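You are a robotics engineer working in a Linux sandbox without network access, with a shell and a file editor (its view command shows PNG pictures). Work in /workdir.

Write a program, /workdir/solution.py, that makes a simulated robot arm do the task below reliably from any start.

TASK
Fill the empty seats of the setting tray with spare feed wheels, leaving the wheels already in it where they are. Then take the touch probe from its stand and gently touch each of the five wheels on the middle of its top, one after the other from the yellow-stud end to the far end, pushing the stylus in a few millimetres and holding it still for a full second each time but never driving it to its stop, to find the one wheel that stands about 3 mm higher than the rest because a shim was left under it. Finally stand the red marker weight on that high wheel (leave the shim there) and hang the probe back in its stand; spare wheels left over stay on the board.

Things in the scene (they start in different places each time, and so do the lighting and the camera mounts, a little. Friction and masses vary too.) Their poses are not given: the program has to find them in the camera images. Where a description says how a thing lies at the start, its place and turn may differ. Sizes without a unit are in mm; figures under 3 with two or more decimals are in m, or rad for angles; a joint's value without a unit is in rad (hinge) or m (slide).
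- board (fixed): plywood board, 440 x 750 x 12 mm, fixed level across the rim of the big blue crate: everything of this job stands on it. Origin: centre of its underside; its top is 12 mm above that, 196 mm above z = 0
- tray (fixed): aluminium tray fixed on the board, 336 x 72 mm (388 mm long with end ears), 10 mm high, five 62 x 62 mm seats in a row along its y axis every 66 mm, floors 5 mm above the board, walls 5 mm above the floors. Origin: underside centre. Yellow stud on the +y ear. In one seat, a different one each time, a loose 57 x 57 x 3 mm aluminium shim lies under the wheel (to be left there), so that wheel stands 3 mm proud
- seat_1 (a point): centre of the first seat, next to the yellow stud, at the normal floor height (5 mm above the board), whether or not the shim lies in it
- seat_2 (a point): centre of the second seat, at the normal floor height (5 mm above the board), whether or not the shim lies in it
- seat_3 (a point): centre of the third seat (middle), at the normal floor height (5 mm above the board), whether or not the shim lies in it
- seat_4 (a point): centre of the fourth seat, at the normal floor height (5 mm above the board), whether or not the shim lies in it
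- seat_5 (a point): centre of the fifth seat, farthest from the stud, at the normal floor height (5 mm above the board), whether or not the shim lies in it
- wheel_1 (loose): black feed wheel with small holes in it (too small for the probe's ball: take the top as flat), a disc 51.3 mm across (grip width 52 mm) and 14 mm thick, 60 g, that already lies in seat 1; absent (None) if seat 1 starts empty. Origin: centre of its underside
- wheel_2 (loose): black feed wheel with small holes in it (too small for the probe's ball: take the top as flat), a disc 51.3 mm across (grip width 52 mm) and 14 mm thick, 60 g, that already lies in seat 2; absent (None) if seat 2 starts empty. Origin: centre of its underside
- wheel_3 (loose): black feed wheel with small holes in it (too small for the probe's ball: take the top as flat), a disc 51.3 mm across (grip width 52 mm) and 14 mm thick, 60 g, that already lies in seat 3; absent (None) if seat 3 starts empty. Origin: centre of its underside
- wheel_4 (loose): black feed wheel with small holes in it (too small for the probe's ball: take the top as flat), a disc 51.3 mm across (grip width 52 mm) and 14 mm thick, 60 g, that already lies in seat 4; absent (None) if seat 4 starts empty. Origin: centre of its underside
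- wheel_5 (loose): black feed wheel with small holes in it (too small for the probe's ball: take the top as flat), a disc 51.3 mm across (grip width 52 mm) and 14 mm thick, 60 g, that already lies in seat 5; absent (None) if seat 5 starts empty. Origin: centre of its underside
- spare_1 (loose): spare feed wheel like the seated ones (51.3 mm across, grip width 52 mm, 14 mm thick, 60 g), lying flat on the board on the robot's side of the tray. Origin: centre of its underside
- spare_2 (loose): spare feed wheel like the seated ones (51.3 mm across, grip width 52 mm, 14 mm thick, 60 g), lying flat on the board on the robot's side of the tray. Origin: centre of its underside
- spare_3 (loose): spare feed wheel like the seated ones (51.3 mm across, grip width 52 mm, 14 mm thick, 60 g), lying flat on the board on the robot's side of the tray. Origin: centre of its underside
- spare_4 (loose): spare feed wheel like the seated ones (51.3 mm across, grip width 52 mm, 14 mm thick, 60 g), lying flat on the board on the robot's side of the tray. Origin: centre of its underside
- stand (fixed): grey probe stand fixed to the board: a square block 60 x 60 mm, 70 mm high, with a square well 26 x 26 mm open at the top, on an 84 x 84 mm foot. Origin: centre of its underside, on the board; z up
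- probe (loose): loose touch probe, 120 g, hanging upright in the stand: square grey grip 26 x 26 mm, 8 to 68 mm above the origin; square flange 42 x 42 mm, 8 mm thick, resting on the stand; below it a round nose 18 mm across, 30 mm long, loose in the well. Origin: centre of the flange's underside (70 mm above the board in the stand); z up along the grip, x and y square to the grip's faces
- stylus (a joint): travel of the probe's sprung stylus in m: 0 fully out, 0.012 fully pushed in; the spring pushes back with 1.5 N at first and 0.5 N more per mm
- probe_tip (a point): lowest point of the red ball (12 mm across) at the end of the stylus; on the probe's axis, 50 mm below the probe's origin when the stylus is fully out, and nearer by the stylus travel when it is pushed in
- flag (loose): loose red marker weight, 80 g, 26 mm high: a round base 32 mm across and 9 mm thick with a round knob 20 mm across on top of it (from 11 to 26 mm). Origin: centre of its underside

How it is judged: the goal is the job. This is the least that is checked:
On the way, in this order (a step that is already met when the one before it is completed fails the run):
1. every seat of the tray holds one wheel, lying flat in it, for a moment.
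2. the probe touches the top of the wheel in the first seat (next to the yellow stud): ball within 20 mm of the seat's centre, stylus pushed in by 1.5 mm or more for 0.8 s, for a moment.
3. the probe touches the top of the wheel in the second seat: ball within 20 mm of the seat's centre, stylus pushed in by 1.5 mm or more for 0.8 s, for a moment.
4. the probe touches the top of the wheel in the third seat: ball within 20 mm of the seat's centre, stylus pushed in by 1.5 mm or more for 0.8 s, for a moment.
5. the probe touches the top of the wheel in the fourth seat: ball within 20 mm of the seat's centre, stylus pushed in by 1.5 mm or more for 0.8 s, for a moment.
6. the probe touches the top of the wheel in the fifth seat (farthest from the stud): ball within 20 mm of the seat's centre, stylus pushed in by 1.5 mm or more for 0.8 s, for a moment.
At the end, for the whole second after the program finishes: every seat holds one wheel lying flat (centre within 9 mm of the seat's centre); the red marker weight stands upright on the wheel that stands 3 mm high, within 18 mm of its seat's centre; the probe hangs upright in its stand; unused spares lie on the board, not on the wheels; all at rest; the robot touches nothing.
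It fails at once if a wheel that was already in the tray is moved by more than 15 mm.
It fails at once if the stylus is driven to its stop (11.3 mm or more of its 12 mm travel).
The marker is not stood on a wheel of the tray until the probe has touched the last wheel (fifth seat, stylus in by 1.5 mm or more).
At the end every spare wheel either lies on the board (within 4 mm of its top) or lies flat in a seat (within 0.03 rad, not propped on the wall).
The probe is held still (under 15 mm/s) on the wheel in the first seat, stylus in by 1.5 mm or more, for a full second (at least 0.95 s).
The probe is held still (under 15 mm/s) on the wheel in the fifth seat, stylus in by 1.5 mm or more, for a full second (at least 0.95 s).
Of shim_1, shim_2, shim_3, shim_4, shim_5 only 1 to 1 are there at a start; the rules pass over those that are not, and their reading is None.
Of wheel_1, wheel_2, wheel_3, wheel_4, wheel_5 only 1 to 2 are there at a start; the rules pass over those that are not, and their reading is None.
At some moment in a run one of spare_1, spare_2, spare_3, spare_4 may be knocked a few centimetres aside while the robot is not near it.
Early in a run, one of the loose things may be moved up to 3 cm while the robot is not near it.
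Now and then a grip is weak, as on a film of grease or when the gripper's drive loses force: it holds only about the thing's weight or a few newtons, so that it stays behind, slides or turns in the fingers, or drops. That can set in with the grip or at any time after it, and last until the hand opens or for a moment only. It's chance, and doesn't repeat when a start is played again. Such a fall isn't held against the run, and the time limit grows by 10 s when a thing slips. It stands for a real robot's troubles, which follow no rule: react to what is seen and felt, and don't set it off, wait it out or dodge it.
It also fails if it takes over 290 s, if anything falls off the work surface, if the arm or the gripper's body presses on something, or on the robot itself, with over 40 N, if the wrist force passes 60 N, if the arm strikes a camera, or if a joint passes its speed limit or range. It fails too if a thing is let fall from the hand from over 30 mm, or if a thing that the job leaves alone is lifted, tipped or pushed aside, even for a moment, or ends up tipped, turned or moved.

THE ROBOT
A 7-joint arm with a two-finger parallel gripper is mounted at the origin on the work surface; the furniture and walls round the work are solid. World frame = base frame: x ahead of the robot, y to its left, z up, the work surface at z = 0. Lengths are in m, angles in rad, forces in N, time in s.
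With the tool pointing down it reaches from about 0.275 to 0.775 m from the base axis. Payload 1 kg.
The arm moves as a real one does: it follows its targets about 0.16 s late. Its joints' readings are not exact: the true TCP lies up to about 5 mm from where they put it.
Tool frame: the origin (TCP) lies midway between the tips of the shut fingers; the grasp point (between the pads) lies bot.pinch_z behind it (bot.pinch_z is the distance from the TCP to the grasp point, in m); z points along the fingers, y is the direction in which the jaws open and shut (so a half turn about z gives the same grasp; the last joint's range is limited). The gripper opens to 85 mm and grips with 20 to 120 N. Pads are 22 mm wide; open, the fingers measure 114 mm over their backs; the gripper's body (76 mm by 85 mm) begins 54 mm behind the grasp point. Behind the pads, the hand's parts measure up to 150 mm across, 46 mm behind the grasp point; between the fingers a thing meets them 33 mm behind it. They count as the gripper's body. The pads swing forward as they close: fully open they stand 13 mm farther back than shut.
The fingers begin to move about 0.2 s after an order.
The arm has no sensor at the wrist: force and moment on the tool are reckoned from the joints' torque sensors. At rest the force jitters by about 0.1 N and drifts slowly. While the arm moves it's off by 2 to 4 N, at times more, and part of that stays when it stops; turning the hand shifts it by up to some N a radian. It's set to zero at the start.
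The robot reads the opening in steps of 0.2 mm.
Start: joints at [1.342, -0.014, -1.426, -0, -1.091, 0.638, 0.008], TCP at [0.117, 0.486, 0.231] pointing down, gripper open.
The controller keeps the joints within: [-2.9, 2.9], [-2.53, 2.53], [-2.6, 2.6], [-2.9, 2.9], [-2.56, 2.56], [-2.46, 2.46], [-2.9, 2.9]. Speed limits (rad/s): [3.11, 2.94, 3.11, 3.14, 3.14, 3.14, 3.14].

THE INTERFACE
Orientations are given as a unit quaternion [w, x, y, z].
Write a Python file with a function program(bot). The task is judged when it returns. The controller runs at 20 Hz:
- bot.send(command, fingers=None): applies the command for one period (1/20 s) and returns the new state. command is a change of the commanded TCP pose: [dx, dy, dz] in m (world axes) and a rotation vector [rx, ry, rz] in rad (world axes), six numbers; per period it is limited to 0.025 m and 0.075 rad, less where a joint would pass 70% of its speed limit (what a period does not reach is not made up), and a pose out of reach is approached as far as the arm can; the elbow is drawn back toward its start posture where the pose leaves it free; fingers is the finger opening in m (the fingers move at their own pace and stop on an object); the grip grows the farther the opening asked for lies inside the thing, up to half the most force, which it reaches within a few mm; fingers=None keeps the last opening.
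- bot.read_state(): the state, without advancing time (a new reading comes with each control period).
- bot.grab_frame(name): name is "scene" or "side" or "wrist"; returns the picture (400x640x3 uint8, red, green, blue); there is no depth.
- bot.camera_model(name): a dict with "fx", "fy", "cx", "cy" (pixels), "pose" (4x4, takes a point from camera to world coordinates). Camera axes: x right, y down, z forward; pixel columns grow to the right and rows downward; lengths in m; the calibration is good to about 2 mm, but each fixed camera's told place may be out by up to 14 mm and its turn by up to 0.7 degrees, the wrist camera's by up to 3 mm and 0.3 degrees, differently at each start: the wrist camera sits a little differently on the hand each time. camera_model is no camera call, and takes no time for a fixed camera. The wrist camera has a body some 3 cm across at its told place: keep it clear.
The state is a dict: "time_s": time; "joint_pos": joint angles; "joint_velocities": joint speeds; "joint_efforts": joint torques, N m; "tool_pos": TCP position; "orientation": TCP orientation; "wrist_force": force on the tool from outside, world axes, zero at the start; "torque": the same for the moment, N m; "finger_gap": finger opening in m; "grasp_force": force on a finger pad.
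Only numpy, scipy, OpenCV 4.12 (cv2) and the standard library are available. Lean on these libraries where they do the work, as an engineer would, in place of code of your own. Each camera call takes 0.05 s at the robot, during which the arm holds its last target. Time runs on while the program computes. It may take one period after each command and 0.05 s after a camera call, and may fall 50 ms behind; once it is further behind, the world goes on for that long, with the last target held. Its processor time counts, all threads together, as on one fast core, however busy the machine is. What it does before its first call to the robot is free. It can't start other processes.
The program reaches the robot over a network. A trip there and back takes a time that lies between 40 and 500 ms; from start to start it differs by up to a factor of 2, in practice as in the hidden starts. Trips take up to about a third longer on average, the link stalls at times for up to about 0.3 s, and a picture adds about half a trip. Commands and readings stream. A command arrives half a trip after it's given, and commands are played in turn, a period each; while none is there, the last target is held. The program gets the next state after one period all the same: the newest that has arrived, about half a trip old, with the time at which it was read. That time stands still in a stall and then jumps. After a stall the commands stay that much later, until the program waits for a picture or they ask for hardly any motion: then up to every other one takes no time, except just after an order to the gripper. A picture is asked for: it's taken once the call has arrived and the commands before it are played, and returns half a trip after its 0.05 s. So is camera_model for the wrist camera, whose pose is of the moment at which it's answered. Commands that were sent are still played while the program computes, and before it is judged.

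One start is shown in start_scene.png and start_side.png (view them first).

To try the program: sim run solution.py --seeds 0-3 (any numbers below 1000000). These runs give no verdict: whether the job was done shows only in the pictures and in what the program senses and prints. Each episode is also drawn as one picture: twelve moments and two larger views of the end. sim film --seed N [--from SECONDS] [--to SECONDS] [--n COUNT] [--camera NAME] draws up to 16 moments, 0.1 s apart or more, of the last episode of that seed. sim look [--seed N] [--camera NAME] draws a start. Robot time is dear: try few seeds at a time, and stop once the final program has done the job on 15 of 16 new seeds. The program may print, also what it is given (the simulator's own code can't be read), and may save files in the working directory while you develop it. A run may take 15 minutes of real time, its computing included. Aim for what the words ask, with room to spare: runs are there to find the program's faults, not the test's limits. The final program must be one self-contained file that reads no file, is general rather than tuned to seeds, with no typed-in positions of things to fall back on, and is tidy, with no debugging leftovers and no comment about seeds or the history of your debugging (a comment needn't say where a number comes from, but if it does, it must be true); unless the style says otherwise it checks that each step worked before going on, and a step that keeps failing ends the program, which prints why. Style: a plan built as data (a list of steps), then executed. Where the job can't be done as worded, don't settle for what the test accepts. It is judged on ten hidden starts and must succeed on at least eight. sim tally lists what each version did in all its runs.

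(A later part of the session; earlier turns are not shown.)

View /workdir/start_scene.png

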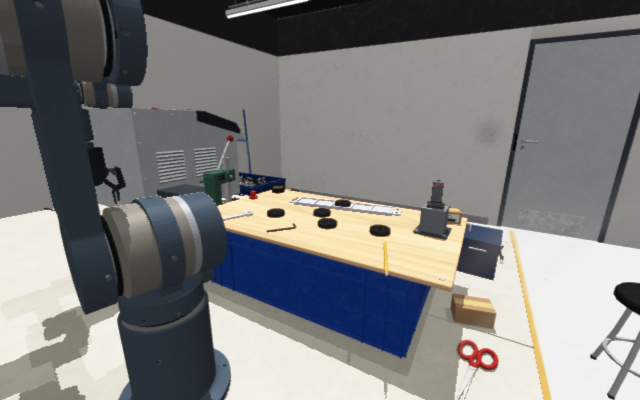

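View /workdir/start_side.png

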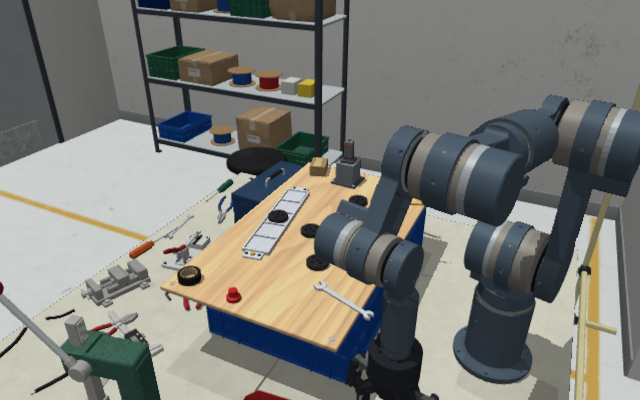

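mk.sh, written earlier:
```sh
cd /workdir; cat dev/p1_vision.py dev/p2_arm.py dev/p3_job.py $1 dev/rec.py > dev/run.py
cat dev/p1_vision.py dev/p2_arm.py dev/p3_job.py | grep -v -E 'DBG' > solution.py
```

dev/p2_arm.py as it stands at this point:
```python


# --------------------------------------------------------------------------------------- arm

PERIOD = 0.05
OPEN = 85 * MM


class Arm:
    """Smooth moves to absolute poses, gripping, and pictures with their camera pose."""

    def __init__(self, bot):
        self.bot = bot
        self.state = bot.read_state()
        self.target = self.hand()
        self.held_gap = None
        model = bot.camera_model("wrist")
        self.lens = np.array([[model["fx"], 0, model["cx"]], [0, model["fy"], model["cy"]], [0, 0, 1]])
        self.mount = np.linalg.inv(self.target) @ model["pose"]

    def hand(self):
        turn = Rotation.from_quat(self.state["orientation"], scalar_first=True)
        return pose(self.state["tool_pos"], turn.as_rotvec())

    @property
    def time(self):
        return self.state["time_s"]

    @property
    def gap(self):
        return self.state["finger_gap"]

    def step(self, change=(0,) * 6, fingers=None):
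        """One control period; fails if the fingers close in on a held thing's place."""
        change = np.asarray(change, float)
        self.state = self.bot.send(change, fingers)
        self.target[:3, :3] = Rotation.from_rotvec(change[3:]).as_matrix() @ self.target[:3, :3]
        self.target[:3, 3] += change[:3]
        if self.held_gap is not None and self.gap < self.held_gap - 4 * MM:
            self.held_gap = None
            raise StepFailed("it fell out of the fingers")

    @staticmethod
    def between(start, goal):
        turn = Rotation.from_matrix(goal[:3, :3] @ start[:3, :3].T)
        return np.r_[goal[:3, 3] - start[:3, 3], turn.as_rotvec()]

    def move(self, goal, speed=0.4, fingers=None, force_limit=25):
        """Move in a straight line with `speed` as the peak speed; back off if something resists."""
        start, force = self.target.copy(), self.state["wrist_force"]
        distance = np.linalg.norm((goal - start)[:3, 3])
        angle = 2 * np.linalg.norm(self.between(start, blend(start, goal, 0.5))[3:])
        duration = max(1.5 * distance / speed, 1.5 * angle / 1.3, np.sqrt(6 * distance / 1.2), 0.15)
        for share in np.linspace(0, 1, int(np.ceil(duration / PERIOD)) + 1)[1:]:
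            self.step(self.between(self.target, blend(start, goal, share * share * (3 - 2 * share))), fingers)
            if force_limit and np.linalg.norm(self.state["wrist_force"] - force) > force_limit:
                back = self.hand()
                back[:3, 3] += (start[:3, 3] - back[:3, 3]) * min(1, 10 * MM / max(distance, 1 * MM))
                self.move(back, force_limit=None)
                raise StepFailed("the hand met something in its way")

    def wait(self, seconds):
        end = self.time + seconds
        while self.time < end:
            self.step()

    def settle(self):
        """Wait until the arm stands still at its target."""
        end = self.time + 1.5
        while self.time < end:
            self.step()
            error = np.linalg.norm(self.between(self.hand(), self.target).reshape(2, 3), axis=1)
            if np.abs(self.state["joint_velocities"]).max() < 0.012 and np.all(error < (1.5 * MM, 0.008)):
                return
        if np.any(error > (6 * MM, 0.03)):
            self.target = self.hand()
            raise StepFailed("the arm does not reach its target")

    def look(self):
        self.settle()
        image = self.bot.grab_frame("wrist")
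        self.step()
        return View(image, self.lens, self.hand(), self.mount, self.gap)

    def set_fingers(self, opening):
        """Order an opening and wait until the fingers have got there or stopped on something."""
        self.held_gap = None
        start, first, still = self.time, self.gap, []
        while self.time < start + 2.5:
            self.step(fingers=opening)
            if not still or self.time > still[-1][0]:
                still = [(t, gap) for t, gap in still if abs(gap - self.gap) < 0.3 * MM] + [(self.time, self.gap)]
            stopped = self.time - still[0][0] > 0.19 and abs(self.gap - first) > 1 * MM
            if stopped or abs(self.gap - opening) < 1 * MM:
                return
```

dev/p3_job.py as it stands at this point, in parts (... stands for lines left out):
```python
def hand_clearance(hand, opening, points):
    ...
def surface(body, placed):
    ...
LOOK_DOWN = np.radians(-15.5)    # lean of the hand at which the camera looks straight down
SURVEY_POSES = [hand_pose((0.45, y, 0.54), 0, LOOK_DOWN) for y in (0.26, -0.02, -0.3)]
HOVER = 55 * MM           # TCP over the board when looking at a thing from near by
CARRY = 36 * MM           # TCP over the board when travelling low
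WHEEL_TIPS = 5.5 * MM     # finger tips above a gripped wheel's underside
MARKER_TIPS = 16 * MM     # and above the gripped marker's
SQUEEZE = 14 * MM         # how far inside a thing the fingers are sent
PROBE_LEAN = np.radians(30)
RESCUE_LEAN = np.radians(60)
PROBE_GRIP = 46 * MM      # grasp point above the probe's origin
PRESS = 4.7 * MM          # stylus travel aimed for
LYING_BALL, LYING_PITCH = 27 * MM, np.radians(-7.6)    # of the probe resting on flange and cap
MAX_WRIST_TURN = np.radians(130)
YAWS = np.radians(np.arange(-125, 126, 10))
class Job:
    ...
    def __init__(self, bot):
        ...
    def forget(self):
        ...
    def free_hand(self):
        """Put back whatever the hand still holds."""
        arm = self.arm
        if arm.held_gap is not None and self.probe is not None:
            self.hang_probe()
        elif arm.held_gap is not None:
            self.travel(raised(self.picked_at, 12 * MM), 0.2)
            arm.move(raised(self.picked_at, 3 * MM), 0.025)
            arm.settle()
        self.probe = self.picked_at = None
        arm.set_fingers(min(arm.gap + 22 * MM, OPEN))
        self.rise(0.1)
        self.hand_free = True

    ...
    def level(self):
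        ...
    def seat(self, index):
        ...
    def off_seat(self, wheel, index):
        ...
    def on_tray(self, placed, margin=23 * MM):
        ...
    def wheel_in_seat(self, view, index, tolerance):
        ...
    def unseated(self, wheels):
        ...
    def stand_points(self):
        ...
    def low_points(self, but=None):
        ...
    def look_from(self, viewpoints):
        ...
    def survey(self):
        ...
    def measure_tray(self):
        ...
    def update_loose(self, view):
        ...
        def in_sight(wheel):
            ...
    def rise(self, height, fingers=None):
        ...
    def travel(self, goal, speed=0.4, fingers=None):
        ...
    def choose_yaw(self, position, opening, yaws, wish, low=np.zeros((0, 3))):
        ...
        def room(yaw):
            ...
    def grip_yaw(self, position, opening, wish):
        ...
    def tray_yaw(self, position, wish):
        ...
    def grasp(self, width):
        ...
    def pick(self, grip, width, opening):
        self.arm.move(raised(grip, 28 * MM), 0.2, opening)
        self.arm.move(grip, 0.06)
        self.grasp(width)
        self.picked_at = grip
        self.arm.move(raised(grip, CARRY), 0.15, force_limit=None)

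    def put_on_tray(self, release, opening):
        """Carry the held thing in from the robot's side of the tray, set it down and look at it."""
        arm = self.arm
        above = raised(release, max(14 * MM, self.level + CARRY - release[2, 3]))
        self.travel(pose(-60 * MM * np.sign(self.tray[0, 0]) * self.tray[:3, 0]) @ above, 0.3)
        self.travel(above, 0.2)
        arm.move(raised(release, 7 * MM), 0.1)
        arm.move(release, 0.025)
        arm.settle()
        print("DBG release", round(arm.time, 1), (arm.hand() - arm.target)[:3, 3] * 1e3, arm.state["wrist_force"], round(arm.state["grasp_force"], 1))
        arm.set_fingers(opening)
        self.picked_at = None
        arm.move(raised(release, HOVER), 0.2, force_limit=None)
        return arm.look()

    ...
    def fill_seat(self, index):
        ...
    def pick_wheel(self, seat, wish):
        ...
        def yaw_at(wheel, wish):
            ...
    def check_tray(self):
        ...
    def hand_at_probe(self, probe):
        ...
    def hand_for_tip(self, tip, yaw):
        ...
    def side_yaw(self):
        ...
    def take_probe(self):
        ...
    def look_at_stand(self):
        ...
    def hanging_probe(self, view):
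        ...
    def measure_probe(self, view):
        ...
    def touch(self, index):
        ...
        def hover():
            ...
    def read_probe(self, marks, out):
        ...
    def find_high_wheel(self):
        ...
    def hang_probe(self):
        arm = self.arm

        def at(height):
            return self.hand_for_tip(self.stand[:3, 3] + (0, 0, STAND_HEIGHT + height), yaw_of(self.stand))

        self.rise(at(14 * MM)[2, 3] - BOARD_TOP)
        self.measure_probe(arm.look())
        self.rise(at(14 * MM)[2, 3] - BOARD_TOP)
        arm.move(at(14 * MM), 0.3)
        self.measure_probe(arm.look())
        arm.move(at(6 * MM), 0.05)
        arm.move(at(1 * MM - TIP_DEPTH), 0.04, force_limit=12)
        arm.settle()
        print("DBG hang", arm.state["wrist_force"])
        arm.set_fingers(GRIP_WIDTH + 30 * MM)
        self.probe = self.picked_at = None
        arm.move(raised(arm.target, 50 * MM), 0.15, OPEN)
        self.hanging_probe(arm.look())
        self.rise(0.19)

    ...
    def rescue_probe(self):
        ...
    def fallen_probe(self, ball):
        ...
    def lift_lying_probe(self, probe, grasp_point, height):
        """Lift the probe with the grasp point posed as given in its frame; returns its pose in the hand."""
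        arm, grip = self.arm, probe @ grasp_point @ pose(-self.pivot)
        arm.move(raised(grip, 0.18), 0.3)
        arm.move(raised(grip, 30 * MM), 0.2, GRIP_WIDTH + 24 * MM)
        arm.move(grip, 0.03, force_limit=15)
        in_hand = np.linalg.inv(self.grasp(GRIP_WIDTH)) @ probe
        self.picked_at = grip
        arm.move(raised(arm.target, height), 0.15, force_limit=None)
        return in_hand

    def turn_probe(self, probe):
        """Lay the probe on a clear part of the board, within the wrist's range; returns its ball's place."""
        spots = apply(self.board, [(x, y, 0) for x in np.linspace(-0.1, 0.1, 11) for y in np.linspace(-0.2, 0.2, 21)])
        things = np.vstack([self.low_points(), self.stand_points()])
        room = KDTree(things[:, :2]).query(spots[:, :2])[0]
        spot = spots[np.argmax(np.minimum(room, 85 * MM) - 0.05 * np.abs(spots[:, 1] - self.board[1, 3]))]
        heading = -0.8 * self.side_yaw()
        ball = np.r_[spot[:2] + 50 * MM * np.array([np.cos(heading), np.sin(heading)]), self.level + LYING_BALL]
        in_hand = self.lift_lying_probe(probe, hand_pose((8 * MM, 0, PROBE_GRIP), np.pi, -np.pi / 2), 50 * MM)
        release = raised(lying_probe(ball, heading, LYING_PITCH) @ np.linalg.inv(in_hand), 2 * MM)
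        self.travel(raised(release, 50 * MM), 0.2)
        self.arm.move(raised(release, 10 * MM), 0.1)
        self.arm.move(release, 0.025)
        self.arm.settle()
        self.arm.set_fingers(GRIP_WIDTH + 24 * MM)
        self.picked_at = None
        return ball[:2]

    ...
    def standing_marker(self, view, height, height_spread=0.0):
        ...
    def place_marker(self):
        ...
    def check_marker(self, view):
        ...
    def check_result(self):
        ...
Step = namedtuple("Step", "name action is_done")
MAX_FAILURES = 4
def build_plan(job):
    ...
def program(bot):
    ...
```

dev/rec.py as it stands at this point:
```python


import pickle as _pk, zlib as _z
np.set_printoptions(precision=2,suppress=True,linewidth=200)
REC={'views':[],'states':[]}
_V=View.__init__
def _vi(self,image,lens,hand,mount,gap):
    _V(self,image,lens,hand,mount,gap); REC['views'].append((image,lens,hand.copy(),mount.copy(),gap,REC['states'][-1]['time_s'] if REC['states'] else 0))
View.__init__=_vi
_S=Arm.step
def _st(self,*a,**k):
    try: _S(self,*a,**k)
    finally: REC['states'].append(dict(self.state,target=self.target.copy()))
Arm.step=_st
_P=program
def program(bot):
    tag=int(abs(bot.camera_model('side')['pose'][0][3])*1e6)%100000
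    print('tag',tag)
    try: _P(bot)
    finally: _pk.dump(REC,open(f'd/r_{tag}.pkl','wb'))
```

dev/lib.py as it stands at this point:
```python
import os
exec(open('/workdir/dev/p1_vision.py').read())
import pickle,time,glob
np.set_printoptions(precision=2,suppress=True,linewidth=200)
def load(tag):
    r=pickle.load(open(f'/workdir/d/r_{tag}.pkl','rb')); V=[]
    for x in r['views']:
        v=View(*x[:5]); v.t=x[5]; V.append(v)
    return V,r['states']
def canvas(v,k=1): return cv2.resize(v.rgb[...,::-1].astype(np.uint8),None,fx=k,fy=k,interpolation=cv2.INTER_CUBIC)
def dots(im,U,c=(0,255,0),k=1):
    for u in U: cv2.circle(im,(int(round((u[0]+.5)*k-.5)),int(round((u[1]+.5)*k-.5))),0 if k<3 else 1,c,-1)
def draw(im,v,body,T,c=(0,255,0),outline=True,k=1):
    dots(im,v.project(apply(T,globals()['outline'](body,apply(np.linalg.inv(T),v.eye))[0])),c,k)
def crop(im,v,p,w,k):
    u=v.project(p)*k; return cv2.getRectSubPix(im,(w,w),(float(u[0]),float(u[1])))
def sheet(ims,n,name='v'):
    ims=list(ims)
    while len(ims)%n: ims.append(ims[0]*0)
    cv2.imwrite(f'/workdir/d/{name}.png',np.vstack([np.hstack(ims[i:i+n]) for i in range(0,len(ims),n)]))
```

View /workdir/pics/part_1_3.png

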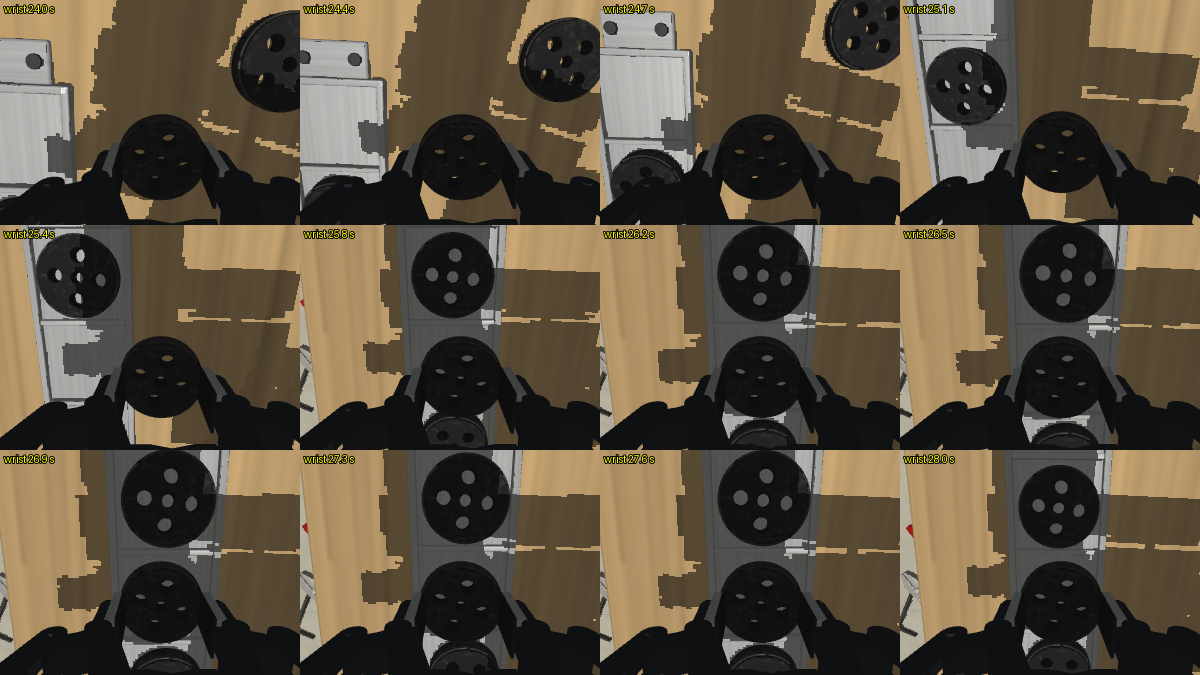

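```bash
cd /workdir; python3 - <<'E'
s=open('dev/p2_arm.py').read()
a=s.index("    def move(");b=s.index("    def wait(")
s=s[:a]+'''    def move(self, goal, speed=0.4, fingers=None, force_limit=25):
        """Move in a straight line with `speed` as the peak speed; back off if something resists."""
        start = self.target.copy()
        way = (goal - start)[:3, 3]
        distance = np.linalg.norm(way)
        angle = 2 * np.linalg.norm(self.between(start, blend(start, goal, 0.5))[3:])
        duration = max(1.5 * distance / speed, 1.5 * angle / 1.3, np.sqrt(6 * distance / 1.2), 0.15)
        for share in np.linspace(0, 1, int(np.ceil(duration / PERIOD)) + 1)[1:]:
            self.step(self.between(self.target, blend(start, goal, share * share * (3 - 2 * share))), fingers)
            if (self.free_force - self.state["wrist_force"]) @ way > force_limit * distance:
                self.move(pose(-6 * MM * way / distance) @ self.hand(), force_limit=1000)
                self.wait(0.8)
                raise StepFailed("the hand met something in its way")

    def feel_down(self, height):
        """Lower the TCP to `height`, or until it meets something; returns whether it did.

        The target is kept only a little below the measured position, which bounds the force
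        however late the readings come.
        """
        self.settle()
        force, end = self.state["wrist_force"][2], self.time + 8
        while self.time < end and self.state["tool_pos"][2] > height + 1.3 * MM:
            if self.state["wrist_force"][2] - force > 7:
                self.move(raised(self.target, self.state["tool_pos"][2] - self.target[2, 3]))
                return True
            lowest = max(height, self.state["tool_pos"][2] - 3.5 * MM)
            self.step((0, 0, np.clip(lowest - self.target[2, 3], -0.8 * MM, 0), 0, 0, 0))
            if self.target[2, 3] < height + 0.01 * MM:
                end = min(end, self.time + 0.8)
        return False

'''+s[b:]
s=s.replace("        self.held_gap = None\n        model","        self.held_gap = None\n        self.free_force = self.state[\"wrist_force\"]    # the force read when nothing is pressed\n        model")
s=s.replace("        self.step()\n        return View","        self.step()\n        self.free_force = self.state[\"wrist_force\"]\n        return View")
s=s.replace("self.move(pose(-6 * MM * way / distance) @ self.hand(), force_limit=1000)","self.move(pose(-6 * MM * way / distance) @ self.hand())")
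open('dev/p2_arm.py','w').write(s)
s=open('dev/p3_job.py').read()
s=s.replace(", force_limit=None","")
s=s.replace('''        arm.move(raised(release, 7 * MM), 0.1)
        arm.move(release, 0.025)
        arm.settle()
        print("DBG release", round(arm.time, 1), (arm.hand() - arm.target)[:3, 3] * 1e3, arm.state["wrist_force"], round(arm.state["grasp_force"], 1))
        arm.set_fingers(opening)
        self.picked_at = None
''','''        self.set_down(release, opening)
''').replace("raised(release, max(14 * MM,","raised(release, max(16 * MM,")
s=s.replace('''    def put_on_tray(''','''    def set_down(self, release, opening):
        """Lower the held thing by feel, as it may have slid in the fingers, and let go."""
        self.arm.move(raised(release, 13 * MM), 0.1)
        t0 = self.arm.time  # DBG
        self.arm.feel_down(release[2, 3])
        print("DBG release", round(self.arm.time, 1), round(self.arm.time - t0, 1), (self.arm.hand() - release)[:3, 3] * 1e3, self.arm.state["wrist_force"] - self.arm.free_force, round(self.arm.state["grasp_force"], 1), round(self.arm.gap * 1e3, 1))
        self.arm.set_fingers(opening)
        self.picked_at = None

    def put_on_tray(''')
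s=s.replace('''            self.travel(raised(self.picked_at, 12 * MM), 0.2)
            arm.move(raised(self.picked_at, 3 * MM), 0.025)
            arm.settle()
        self.probe = self.picked_at = None
        arm.set_fingers(min(arm.gap + 22 * MM, OPEN))
''','''            self.travel(raised(self.picked_at, 20 * MM), 0.2)
            self.set_down(self.picked_at, arm.gap + 18 * MM)
        else:
            arm.set_fingers(min(arm.gap + 24 * MM, OPEN))
        self.probe = self.picked_at = None
''')
s=s.replace('''        self.arm.move(raised(release, 10 * MM), 0.1)
        self.arm.move(release, 0.025)
        self.arm.settle()
        self.arm.set_fingers(GRIP_WIDTH + 24 * MM)
        self.picked_at = None
''','''        self.set_down(release, GRIP_WIDTH + 24 * MM)
''').replace("release = raised(lying_probe(ball, heading, LYING_PITCH) @ np.linalg.inv(in_hand), 2 * MM)","release = lying_probe(ball, heading, LYING_PITCH) @ np.linalg.inv(in_hand)")
s=s.replace('''        arm.move(at(1 * MM - TIP_DEPTH), 0.04, force_limit=12)
        arm.settle()
''','''        arm.move(at(-16 * MM), 0.04)
        if arm.feel_down(at(-25 * MM)[2, 3]):
            raise StepFailed("the probe's nose caught on the rim of the well")
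        arm.move(at(8 * MM - TIP_DEPTH), 0.04)
        arm.feel_down(at(-TIP_DEPTH)[2, 3])
''')
s=s.replace('''        arm.move(raised(grip, 30 * MM), 0.2, GRIP_WIDTH + 24 * MM)
        arm.move(grip, 0.03, force_limit=15)
''','''        arm.move(raised(grip, 22 * MM), 0.15, GRIP_WIDTH + 24 * MM)
        arm.feel_down(grip[2, 3])
''')
open('dev/p3_job.py','w').write(s)
s=open('dev/p2_arm.py').read()
s=s.replace(", force_limit=25","").replace("> force_limit * distance","> FORCE_LIMIT * distance").replace("OPEN = 85 * MM\n","OPEN = 85 * MM\nFORCE_LIMIT = 20\n")
open('dev/p2_arm.py','w').write(s)
s=open('dev/rec.py').read()
s=s.replace("finally: _pk.dump(REC,open(f'd/r_{tag}.pkl','wb'))","""finally:
        REC['views']=[(cv2.imencode('.png',np.asarray(v[0],np.uint8))[1],)+v[1:] for v in REC['views'][-110:]]
        _pk.dump(REC,open(f'd/r_{tag}.pkl','wb'))""")
open('dev/rec.py','w').write(s)
s=open('dev/lib.py').read()
s=s.replace("v=View(*x[:5])","v=View(x[0] if x[0].ndim==3 else cv2.imdecode(x[0],1),*x[1:5])")
open('dev/lib.py','w').write(s)
E
grep -n force_limit dev/p*.py; sh dev/mk.sh; sim run dev/run.py --seeds 6-11 > d/log1.txt; grep -v -E "DBG (touch|grasp|wheel|read|hover|held|stand|marker)" d/log1.txt
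```

```text
seed 6: ran (127.87 s, 1.75 s of it while the program computed)
  peaks (forces smoothed over 0.04 s; joint_speed as a share of its limit): {'wrist_N': 17.07, 'joint_speed': 0.43}
  printed:
    tag 4094
    DBG tray 10.9 [638.44 -82.75 196.84] 0.88 [None, 1.4, None, None, None] 4
    DBG release 20.6 2.2 [0.04 0.39 1.01] [-1.4   0.28  1.46] 61.8 48.4
    DBG seated 0 [ 0.26 -0.25]
    DBG release 30.9 1.8 [0.64 0.17 5.91] [-5.39  1.37 16.99] 63.7 48.2
    DBG seated 2 [0.03 1.74]
    DBG release 41.3 2.2 [0.02 0.26 1.  ] [-1.44 -1.54 -0.71] 61.9 48.8
    DBG seated 3 [-0.06  0.01]
    DBG release 53.1 2.1 [0.04 0.24 1.23] [-2.33  1.16 -0.85] 61.9 48.6
    DBG seated 4 [-0.29 -1.29]
    DBG tray 57.6 [638.6  -82.58 197.39] 0.87 [5.5, 1.4, 1.3, 0.5, 0.7] 0
    DBG probe [ 0.98  0.03 70.  ] 4.9
    DBG probe [-0.42 -0.   70.  ] 4.8
    wheel 1: top 18.3 mm over the board, stylus in 4.6 mm
    wheel 2: top 18.8 mm over the board, stylus in 5.5 mm
    wheel 3: top 21.8 mm over the board, stylus in 5.7 mm
    wheel 4: top 18.3 mm over the board, stylus in 4.2 mm
    wheel 5: top 18.9 mm over the board, stylus in 4.5 mm
    DBG misfits [4.11 4.14 0.56 4.58 3.86]
    wheel 3 stands high
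    DBG hang [-2.12  0.18  1.66]
    DBG probe [-0.64 -0.02 70.  ] -0.7
    DBG release 120.5 2.2 [-0.02  0.33  0.73] [-2.73  2.49  0.02] 58.6 17.2
    DBG tray 125.8 [638.28 -83.12 196.98] 0.88 [5.6, 1.5, 2.6, 1.6, 0.5] 0
    done at 126 s
seed 7: ran (110.29 s, 2.15 s of it while the program computed)
  peaks (forces smoothed over 0.04 s; joint_speed as a share of its limit): {'wrist_N': 17.96, 'joint_speed': 0.51}
  printed:
    tag 3817
    DBG tray 11.4 [617.74 -19.06 196.54] 0.87 [None, None, 1.8, None, 1.3] 4
    DBG release 20.7 2.0 [0.06 0.29 1.14] [-0.7   0.46  0.93] 61.8 48.6
    DBG seated 0 [-0.04 -0.33]
    DBG release 30.6 2.0 [0.05 0.31 1.14] [-0.55  0.57  1.05] 61.7 48.6
    DBG seated 1 [ 0.07 -0.03]
    DBG release 42.0 2.0 [0.07 0.5  1.14] [-0.59  0.5  -1.89] 61.9 48.6
    DBG seated 3 [-0.05  0.34]
    DBG tray 47.1 [617.59 -19.04 196.63] 0.88 [1.2, 0.7, 1.8, 0.3, 1.2] 1
    DBG probe [-0.99 -0.03 70.  ] 1.5
    DBG probe [ 0.27 -0.62 70.  ] 1.3
    wheel 1: top 18.8 mm over the board, stylus in 4.5 mm
    wheel 2: top 18.5 mm over the board, stylus in 2.4 mm
    wheel 3: top 18.5 mm over the board, stylus in 2.6 mm
    wheel 4: top 18.4 mm over the board, stylus in 2.4 mm
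    wheel 5: top 21.3 mm over the board, stylus in 5.5 mm
    DBG misfits [1.95 3.26 3.81 4.14 0.11]
    wheel 5 stands high
    DBG hang [-2.75 -3.54 -1.46]
    DBG probe [-0.63 -0.12 70.  ] -0.1
    DBG release 103.7 2.2 [0.03 0.27 1.26] [-1.88 -1.87 -0.83] 58.6 17.4
    DBG tray 108.1 [618.08 -19.22 198.26] 0.88 [1.6, 0.9, 2.0, 1.0, 2.1] 1
    done at 108 s
seed 8: ran (132.18 s, 1.95 s of it while the program computed)
  peaks (forces smoothed over 0.04 s; joint_speed as a share of its limit): {'wrist_N': 16.14, 'joint_speed': 0.43}
  printed:
    tag 22616
    DBG tray 11.0 [609.69 -92.93 196.62] 0.87 [None, None, None, None, 1.9] 4
    DBG release 20.5 2.1 [0.07 0.45 1.29] [-0.85 -1.37 -0.26] 62.3 48.2
    DBG seated 0 [ 0.59 -0.3 ]
    DBG release 31.7 2.8 [0.21 0.46 1.39] [-1.87  0.24  6.26] 62.7 48.6
    DBG seated 1 [0.67 0.1 ]
    DBG release 44.4 2.2 [0.03 0.21 0.99] [2.88 1.05 0.09] 61.9 48.6
    DBG seated 2 [0.17 0.05]
    DBG release 55.7 2.1 [0.06 0.25 1.3 ] [-0.27 -0.07 -0.23] 61.8 48.6
    DBG seated 3 [ 0.33 -0.4 ]
    DBG tray 60.2 [609.32 -93.08 196.91] 0.87 [1.1, 0.7, 0.6, 0.7, 2.0] 0
    DBG probe [ 0.39 -1.22 70.  ] 4.5
    DBG probe [ 0.69 -1.03 70.  ] 4.4
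    wheel 1: top 18.0 mm over the board, stylus in 4.2 mm
    wheel 2: top 21.1 mm over the board, stylus in 5.8 mm
    wheel 3: top 18.3 mm over the board, stylus in 4.2 mm
    wheel 4: top 18.1 mm over the board, stylus in 4.3 mm
    wheel 5: top 18.1 mm over the board, stylus in 4.8 mm
    DBG misfits [4.22 0.21 4.03 3.85 3.28]
    wheel 2 stands high
    DBG hang [4.3 5.5 0.1]
    DBG probe [-0.23 -0.16 70.  ] 0.2
    DBG release 125.5 2.5 [0.04 0.15 1.12] [ 5.39  0.45 -0.34] 58.6 17.4
    DBG tray 130.1 [609.83 -93.31 196.8 ] 0.87 [1.3, 0.7, 0.9, 1.0, 1.7] 0
    done at 130 s
seed 9: ran (143.22 s, 2.52 s of it while the program computed)
  peaks (forces smoothed over 0.04 s; joint_speed as a share of its limit): {'wrist_N': 14.89, 'joint_speed': 0.53}
  printed:
    tag 13629
    DBG tray 10.9 [623.09 -96.11 196.89] 0.88 [None, None, 1.8, None, None] 5
    DBG yaw -85.0 9.5
    DBG release 20.4 2.1 [0.08 0.37 1.28] [-0.2   1.2   0.78] 24.2 50.0
    DBG seated 0 [0.09 0.33]
    DBG release 30.8 2.2 [0.09 0.37 1.27] [-0.41  0.91  1.07] 61.6 48.4
    DBG seated 1 [ 0.06 -0.62]
    DBG release 41.6 2.1 [0.11 0.37 1.3 ] [-1.54 -0.44 -0.33] 61.8 48.6
    DBG seated 3 [ 0.12 -0.06]
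    fill seat 5: it fell out of the fingers (at 49 s)
    DBG tray 60.5 [623.03 -96.13 196.8 ] 0.88 [1.0, 1.2, 1.8, 5.7, None] 2
    DBG release 71.8 2.1 [0.08 0.4  1.23] [-0.67 -0.19 -1.32] 61.9 48.8
    DBG seated 4 [-0.15 -0.48]
    DBG tray 76.2 [622.86 -96.03 197.27] 0.88 [0.9, 1.1, 1.8, 5.6, 1.6] 1
    DBG probe [ 0.84  0.82 70.  ] -3.0
    DBG probe [-0.18  0.63 70.  ] -3.3
    wheel 1: top 18.6 mm over the board, stylus in 4.3 mm
    wheel 2: top 18.7 mm over the board, stylus in 4.2 mm
    wheel 3: top 21.8 mm over the board, stylus in 5.6 mm
    wheel 4: top 19.2 mm over the board, stylus in 3.6 mm
    wheel 5: top 19.2 mm over the board, stylus in 3.2 mm
    DBG misfits [3.78 4.16 0.19 4.02 3.83]
    wheel 3 stands high
    DBG hang [-1.49  1.8  -2.32]
    DBG probe [-0.65 -0.05 70.  ] 0.1
    DBG release 136.3 2.2 [0.02 0.33 1.11] [ 1.58  2.62 -0.99] 58.6 17.2
    DBG tray 141.0 [623.31 -96.41 197.3 ] 0.88 [0.7, 0.5, 3.1, 5.7, 1.5] 1
    done at 141 s
seed 10: ran (122.27 s, 1.62 s of it while the program computed)
  peaks (forces smoothed over 0.04 s; joint_speed as a share of its limit): {'wrist_N': 17.19, 'joint_speed': 0.43}
  printed:
    tag 10296
    DBG tray 11.2 [603.43 -77.86 197.  ] 0.88 [None, None, None, 1.5, 1.4] 4
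    DBG release 21.0 2.4 [0.07 0.32 1.05] [-0.43 -0.28 -1.33] 61.8 48.2
    DBG seated 0 [ 0.13 -0.37]
    DBG release 31.7 1.9 [0.44 0.3  5.04] [-1.23  0.91  1.3 ] 14.6 50.0
    DBG seated 1 [0.52 0.41]
    DBG release 43.1 2.4 [0.06 0.24 1.05] [-0.17 -0.23 -0.19] 61.8 48.4
    DBG seated 2 [ 0.   -0.61]
    DBG tray 48.0 [603.58 -78.02 197.3 ] 0.88 [1.0, 0.8, 0.7, 1.4, 1.4] 1
    DBG probe [ 0.33 -1.01 70.  ] 0.7
    DBG probe [ 0.42 -0.83 70.  ] 0.3
    wheel 1: top 17.7 mm over the board, stylus in 4.4 mm
    wheel 2: top 20.7 mm over the board, stylus in 5.6 mm
    wheel 3: top 17.5 mm over the board, stylus in 4.0 mm
    wheel 4: top 17.5 mm over the board, stylus in 4.3 mm
    wheel 5: top 17.6 mm over the board, stylus in 4.3 mm
    DBG misfits [4.12 0.11 4.19 3.86 3.15]
    wheel 2 stands high
    DBG hang [ 2.69 -0.61 -1.  ]
    DBG probe [ 0.09 -0.32 70.  ] -0.2
    DBG release 115.3 2.6 [0.08 0.12 1.25] [-1.56 -3.15 -0.25] 58.6 17.2
    DBG tray 120.1 [603.09 -77.98 197.24] 0.88 [0.8, 0.8, 0.1, 2.5, 1.5] 1
    done at 120 s
seed 11: ran (129.46 s, 1.59 s of it while the program computed)
  peaks (forces smoothed over 0.04 s; joint_speed as a share of its limit): {'wrist_N': 16.14, 'joint_speed': 0.5}
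  printed:
    tag 4444
    DBG tray 10.8 [627.59  29.01 196.75] 0.88 [0.9, None, None, None, None] 4
    DBG release 20.0 2.1 [0.05 0.32 1.07] [ 1.09 -0.96  0.19] 61.9 48.6
    DBG seated 1 [-0.34 -0.68]
    DBG release 30.1 2.1 [0.05 0.3  1.06] [-1.54 -0.43  0.16] 61.7 48.4
    DBG seated 2 [-0.38 -0.38]
    DBG release 42.1 2.1 [0.05 0.32 1.06] [-0.67  0.69 -0.52] 61.8 48.6
    DBG seated 3 [-0.15 -0.42]
    DBG release 53.8 2.2 [0.08 0.3  1.24] [0.54 1.71 4.08] 62.2 48.6
    DBG seated 4 [-0.18  0.62]
    DBG tray 58.9 [627.38  28.67 196.68] 0.87 [0.9, 1.2, 0.7, 0.7, 1.6] 0
    DBG probe [ 1.11 -0.51 70.  ] -3.6
    DBG probe [-0.47  0.59 70.  ] -3.4
    wheel 1: top 19.5 mm over the board, stylus in 3.0 mm
    wheel 2: top 19.8 mm over the board, stylus in 4.8 mm
    wheel 3: top 19.8 mm over the board, stylus in 5.0 mm
    wheel 4: top 19.3 mm over the board, stylus in 4.5 mm
    wheel 5: top 22.9 mm over the board, stylus in 6.0 mm
    DBG misfits [2.47 3.25 3.89 4.57 0.5 ]
    wheel 5 stands high
    DBG hang [-2.86  1.43  5.75]
    DBG probe [-1.76 -0.35 70.  ] -0.1
    DBG release 122.9 2.3 [0.07 0.52 1.1 ] [ 1.11 -0.08 -1.66] 58.6 17.4
    DBG tray 127.4 [627.77  28.95 197.11] 0.88 [2.3, 0.5, 0.8, 0.3, 0.8] 0
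    done at 127 s
seed 6 drawn, picture: /workdir/pics/film_37_6.png
seed 7 drawn, picture: /workdir/pics/film_37_7.png
seed 8 drawn, picture: /workdir/pics/film_37_8.png
seed 9 drawn, picture: /workdir/pics/film_37_9.png
seed 10 drawn, picture: /workdir/pics/film_37_10.png
seed 11 drawn, picture: /workdir/pics/film_37_11.png
6 run
```

View /workdir/pics/film_37_9.png

```bash
cd /workdir; sed -n '/^seed 7: ran/,/^seed 8: ran/p' d/log1.txt | grep -E "read|hover|wheel [0-9]|held"; grep -E "hover None|marker" d/log1.txt; python3 - <<'E'
exec(open('dev/lib.py').read())
V,S=load(13629)
b,tr,st,_=find_fixtures(V[3:6]);W=find_wheels(V[3:6],b,st,.1968);print([w[:2,3]*1e3 for w in W])
ims=[]
for v in V[3:6]:
    im=canvas(v);[draw(im,v,WHEEL,w) for w in W];ims.append(im)
ims.append(canvas(V[-1]))
sheet(ims,2)
E
```

View /workdir/d/v.png

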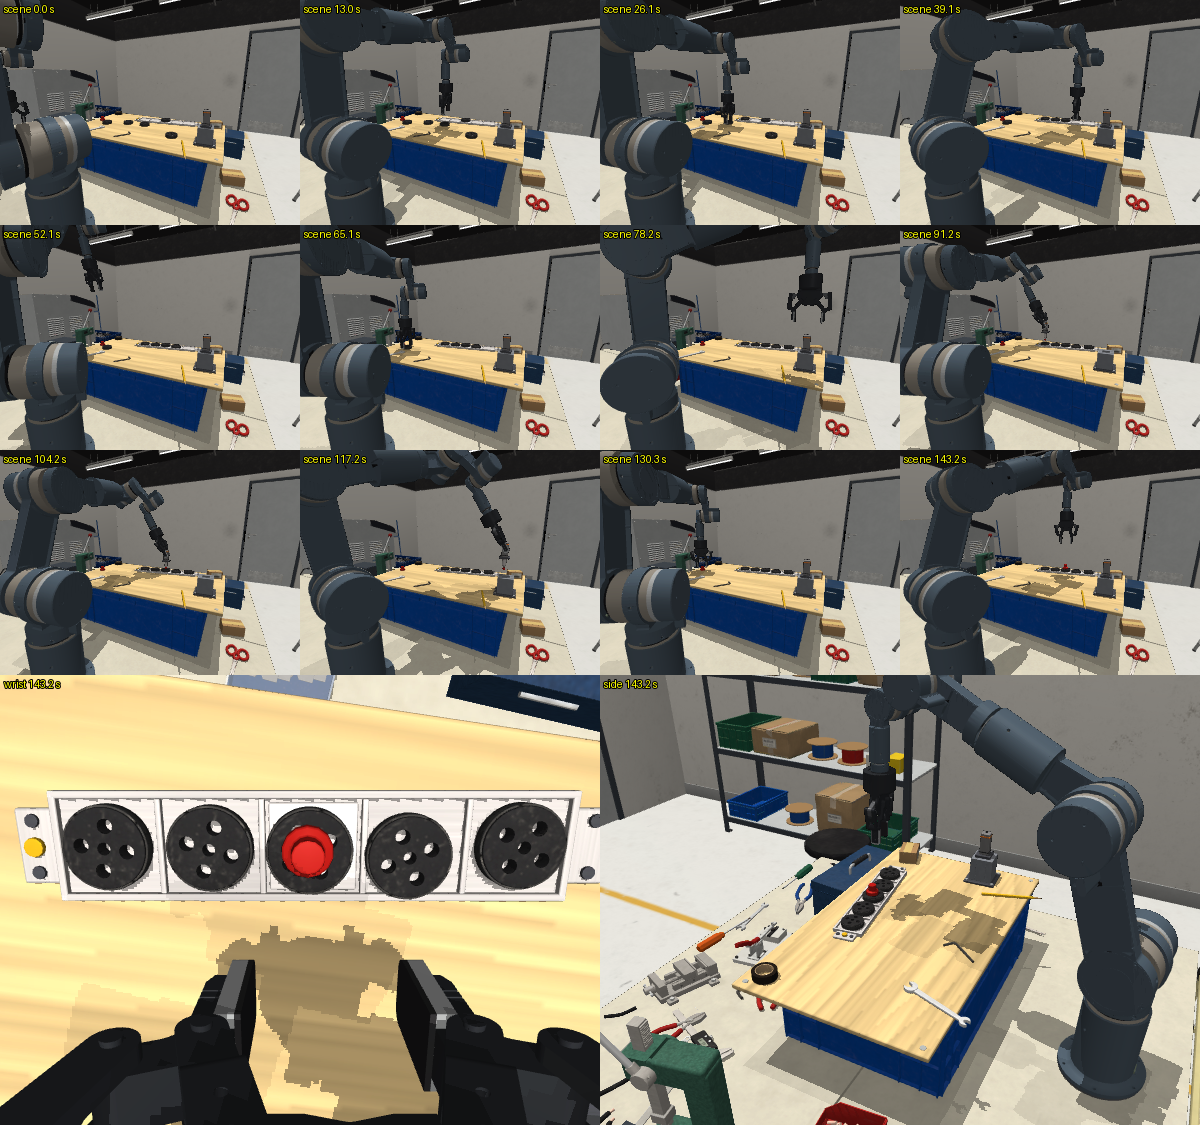

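```text
    DBG held 56.8 [ 0.19 -0.17  0.29] [ 0.02 -0.    0.2 ]
    DBG held 58.7 [0.2  0.06 0.22] [-0.1   0.16 -0.12]
    DBG hover [-0.14 -0.76  0.28]
    DBG read 61.5 [0.14 0.01] 1.65
    DBG read 62.1 [0.14 0.04] 4.04
    DBG read 63.5 [0.18 0.02] 4.22
    wheel 1: top 18.8 mm over the board, stylus in 4.5 mm
    DBG hover [ 0.07 -0.79  0.5 ]
    DBG read 66.7 [-0.01  0.15] 2.81
    DBG read 68.1 [0.08 0.03] 2.11
    wheel 2: top 18.5 mm over the board, stylus in 2.4 mm
    DBG hover [-2.31 -1.49  0.62]
    DBG read 71.3 [0.15 0.07] 3.12
    DBG read 72.7 [0.26 0.02] 2.31
    wheel 3: top 18.5 mm over the board, stylus in 2.6 mm
    DBG hover [-0.4  -0.6   0.34]
    DBG read 75.8 [-0.03  0.03] 3.39
    DBG read 77.2 [ 0.11 -0.05] 2.09
    wheel 4: top 18.4 mm over the board, stylus in 2.4 mm
    DBG hover [-1.61  0.94  3.36]
    DBG read 80.2 [0.02 0.22] 5.28
    DBG read 81.6 [0.02 0.02] 5.27
    wheel 5: top 21.3 mm over the board, stylus in 5.5 mm
    wheel 5 stands high
    DBG held 83.4 [ 0.03  0.   -0.05] [-0.02 -0.09  0.05]
    DBG held 86.3 [-0.26 -0.09 -0.21] [ 0.15 -0.09  0.17]
    DBG marker [474.38 290.72 193.98] -3.4 1.0
    DBG marker [638.71 -80.1  219.17] 0.0 1.0
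    DBG marker [639.   -80.62 219.17] 0.0 1.0
    DBG marker [ 432.47 -332.09  194.87] -1.8 1.0
    DBG marker [ 598.48 -149.23  217.92] 0.0 0.98
    DBG marker [ 598.37 -151.13  217.92] 0.0 1.0
    DBG marker [ 506.44 -347.36  194.94] -2.0 1.0
    DBG marker [599.8  -26.72 218.03] 0.0 0.98
    DBG marker [599.94 -27.53 218.03] 0.0 0.97
    DBG marker [495.34 280.09 187.05] -10.2 0.75
    DBG marker [621.84 -90.94 219.11] 0.0 0.97
    DBG marker [622.88 -91.85 219.11] 0.0 1.0
    DBG marker [ 514.24 -383.03  195.03] -2.3 1.0
    DBG marker [616.2  -11.95 217.97] 0.0 1.0
    DBG marker [616.34 -11.99 217.97] 0.0 1.0
    DBG marker [404.2  269.53 194.99] -1.7 1.0
    DBG marker [ 597.21 -100.71  219.55] 0.0 1.0
    DBG marker [ 597.43 -101.1   219.55] 0.0 0.98
[array([459.24, 209.18]), array([519.95,  -8.71]), array([509.68,  93.19]), array([ 421.21, -199.5 ]), array([626.55, -97.12]), array([671.3, 289.9])]
```

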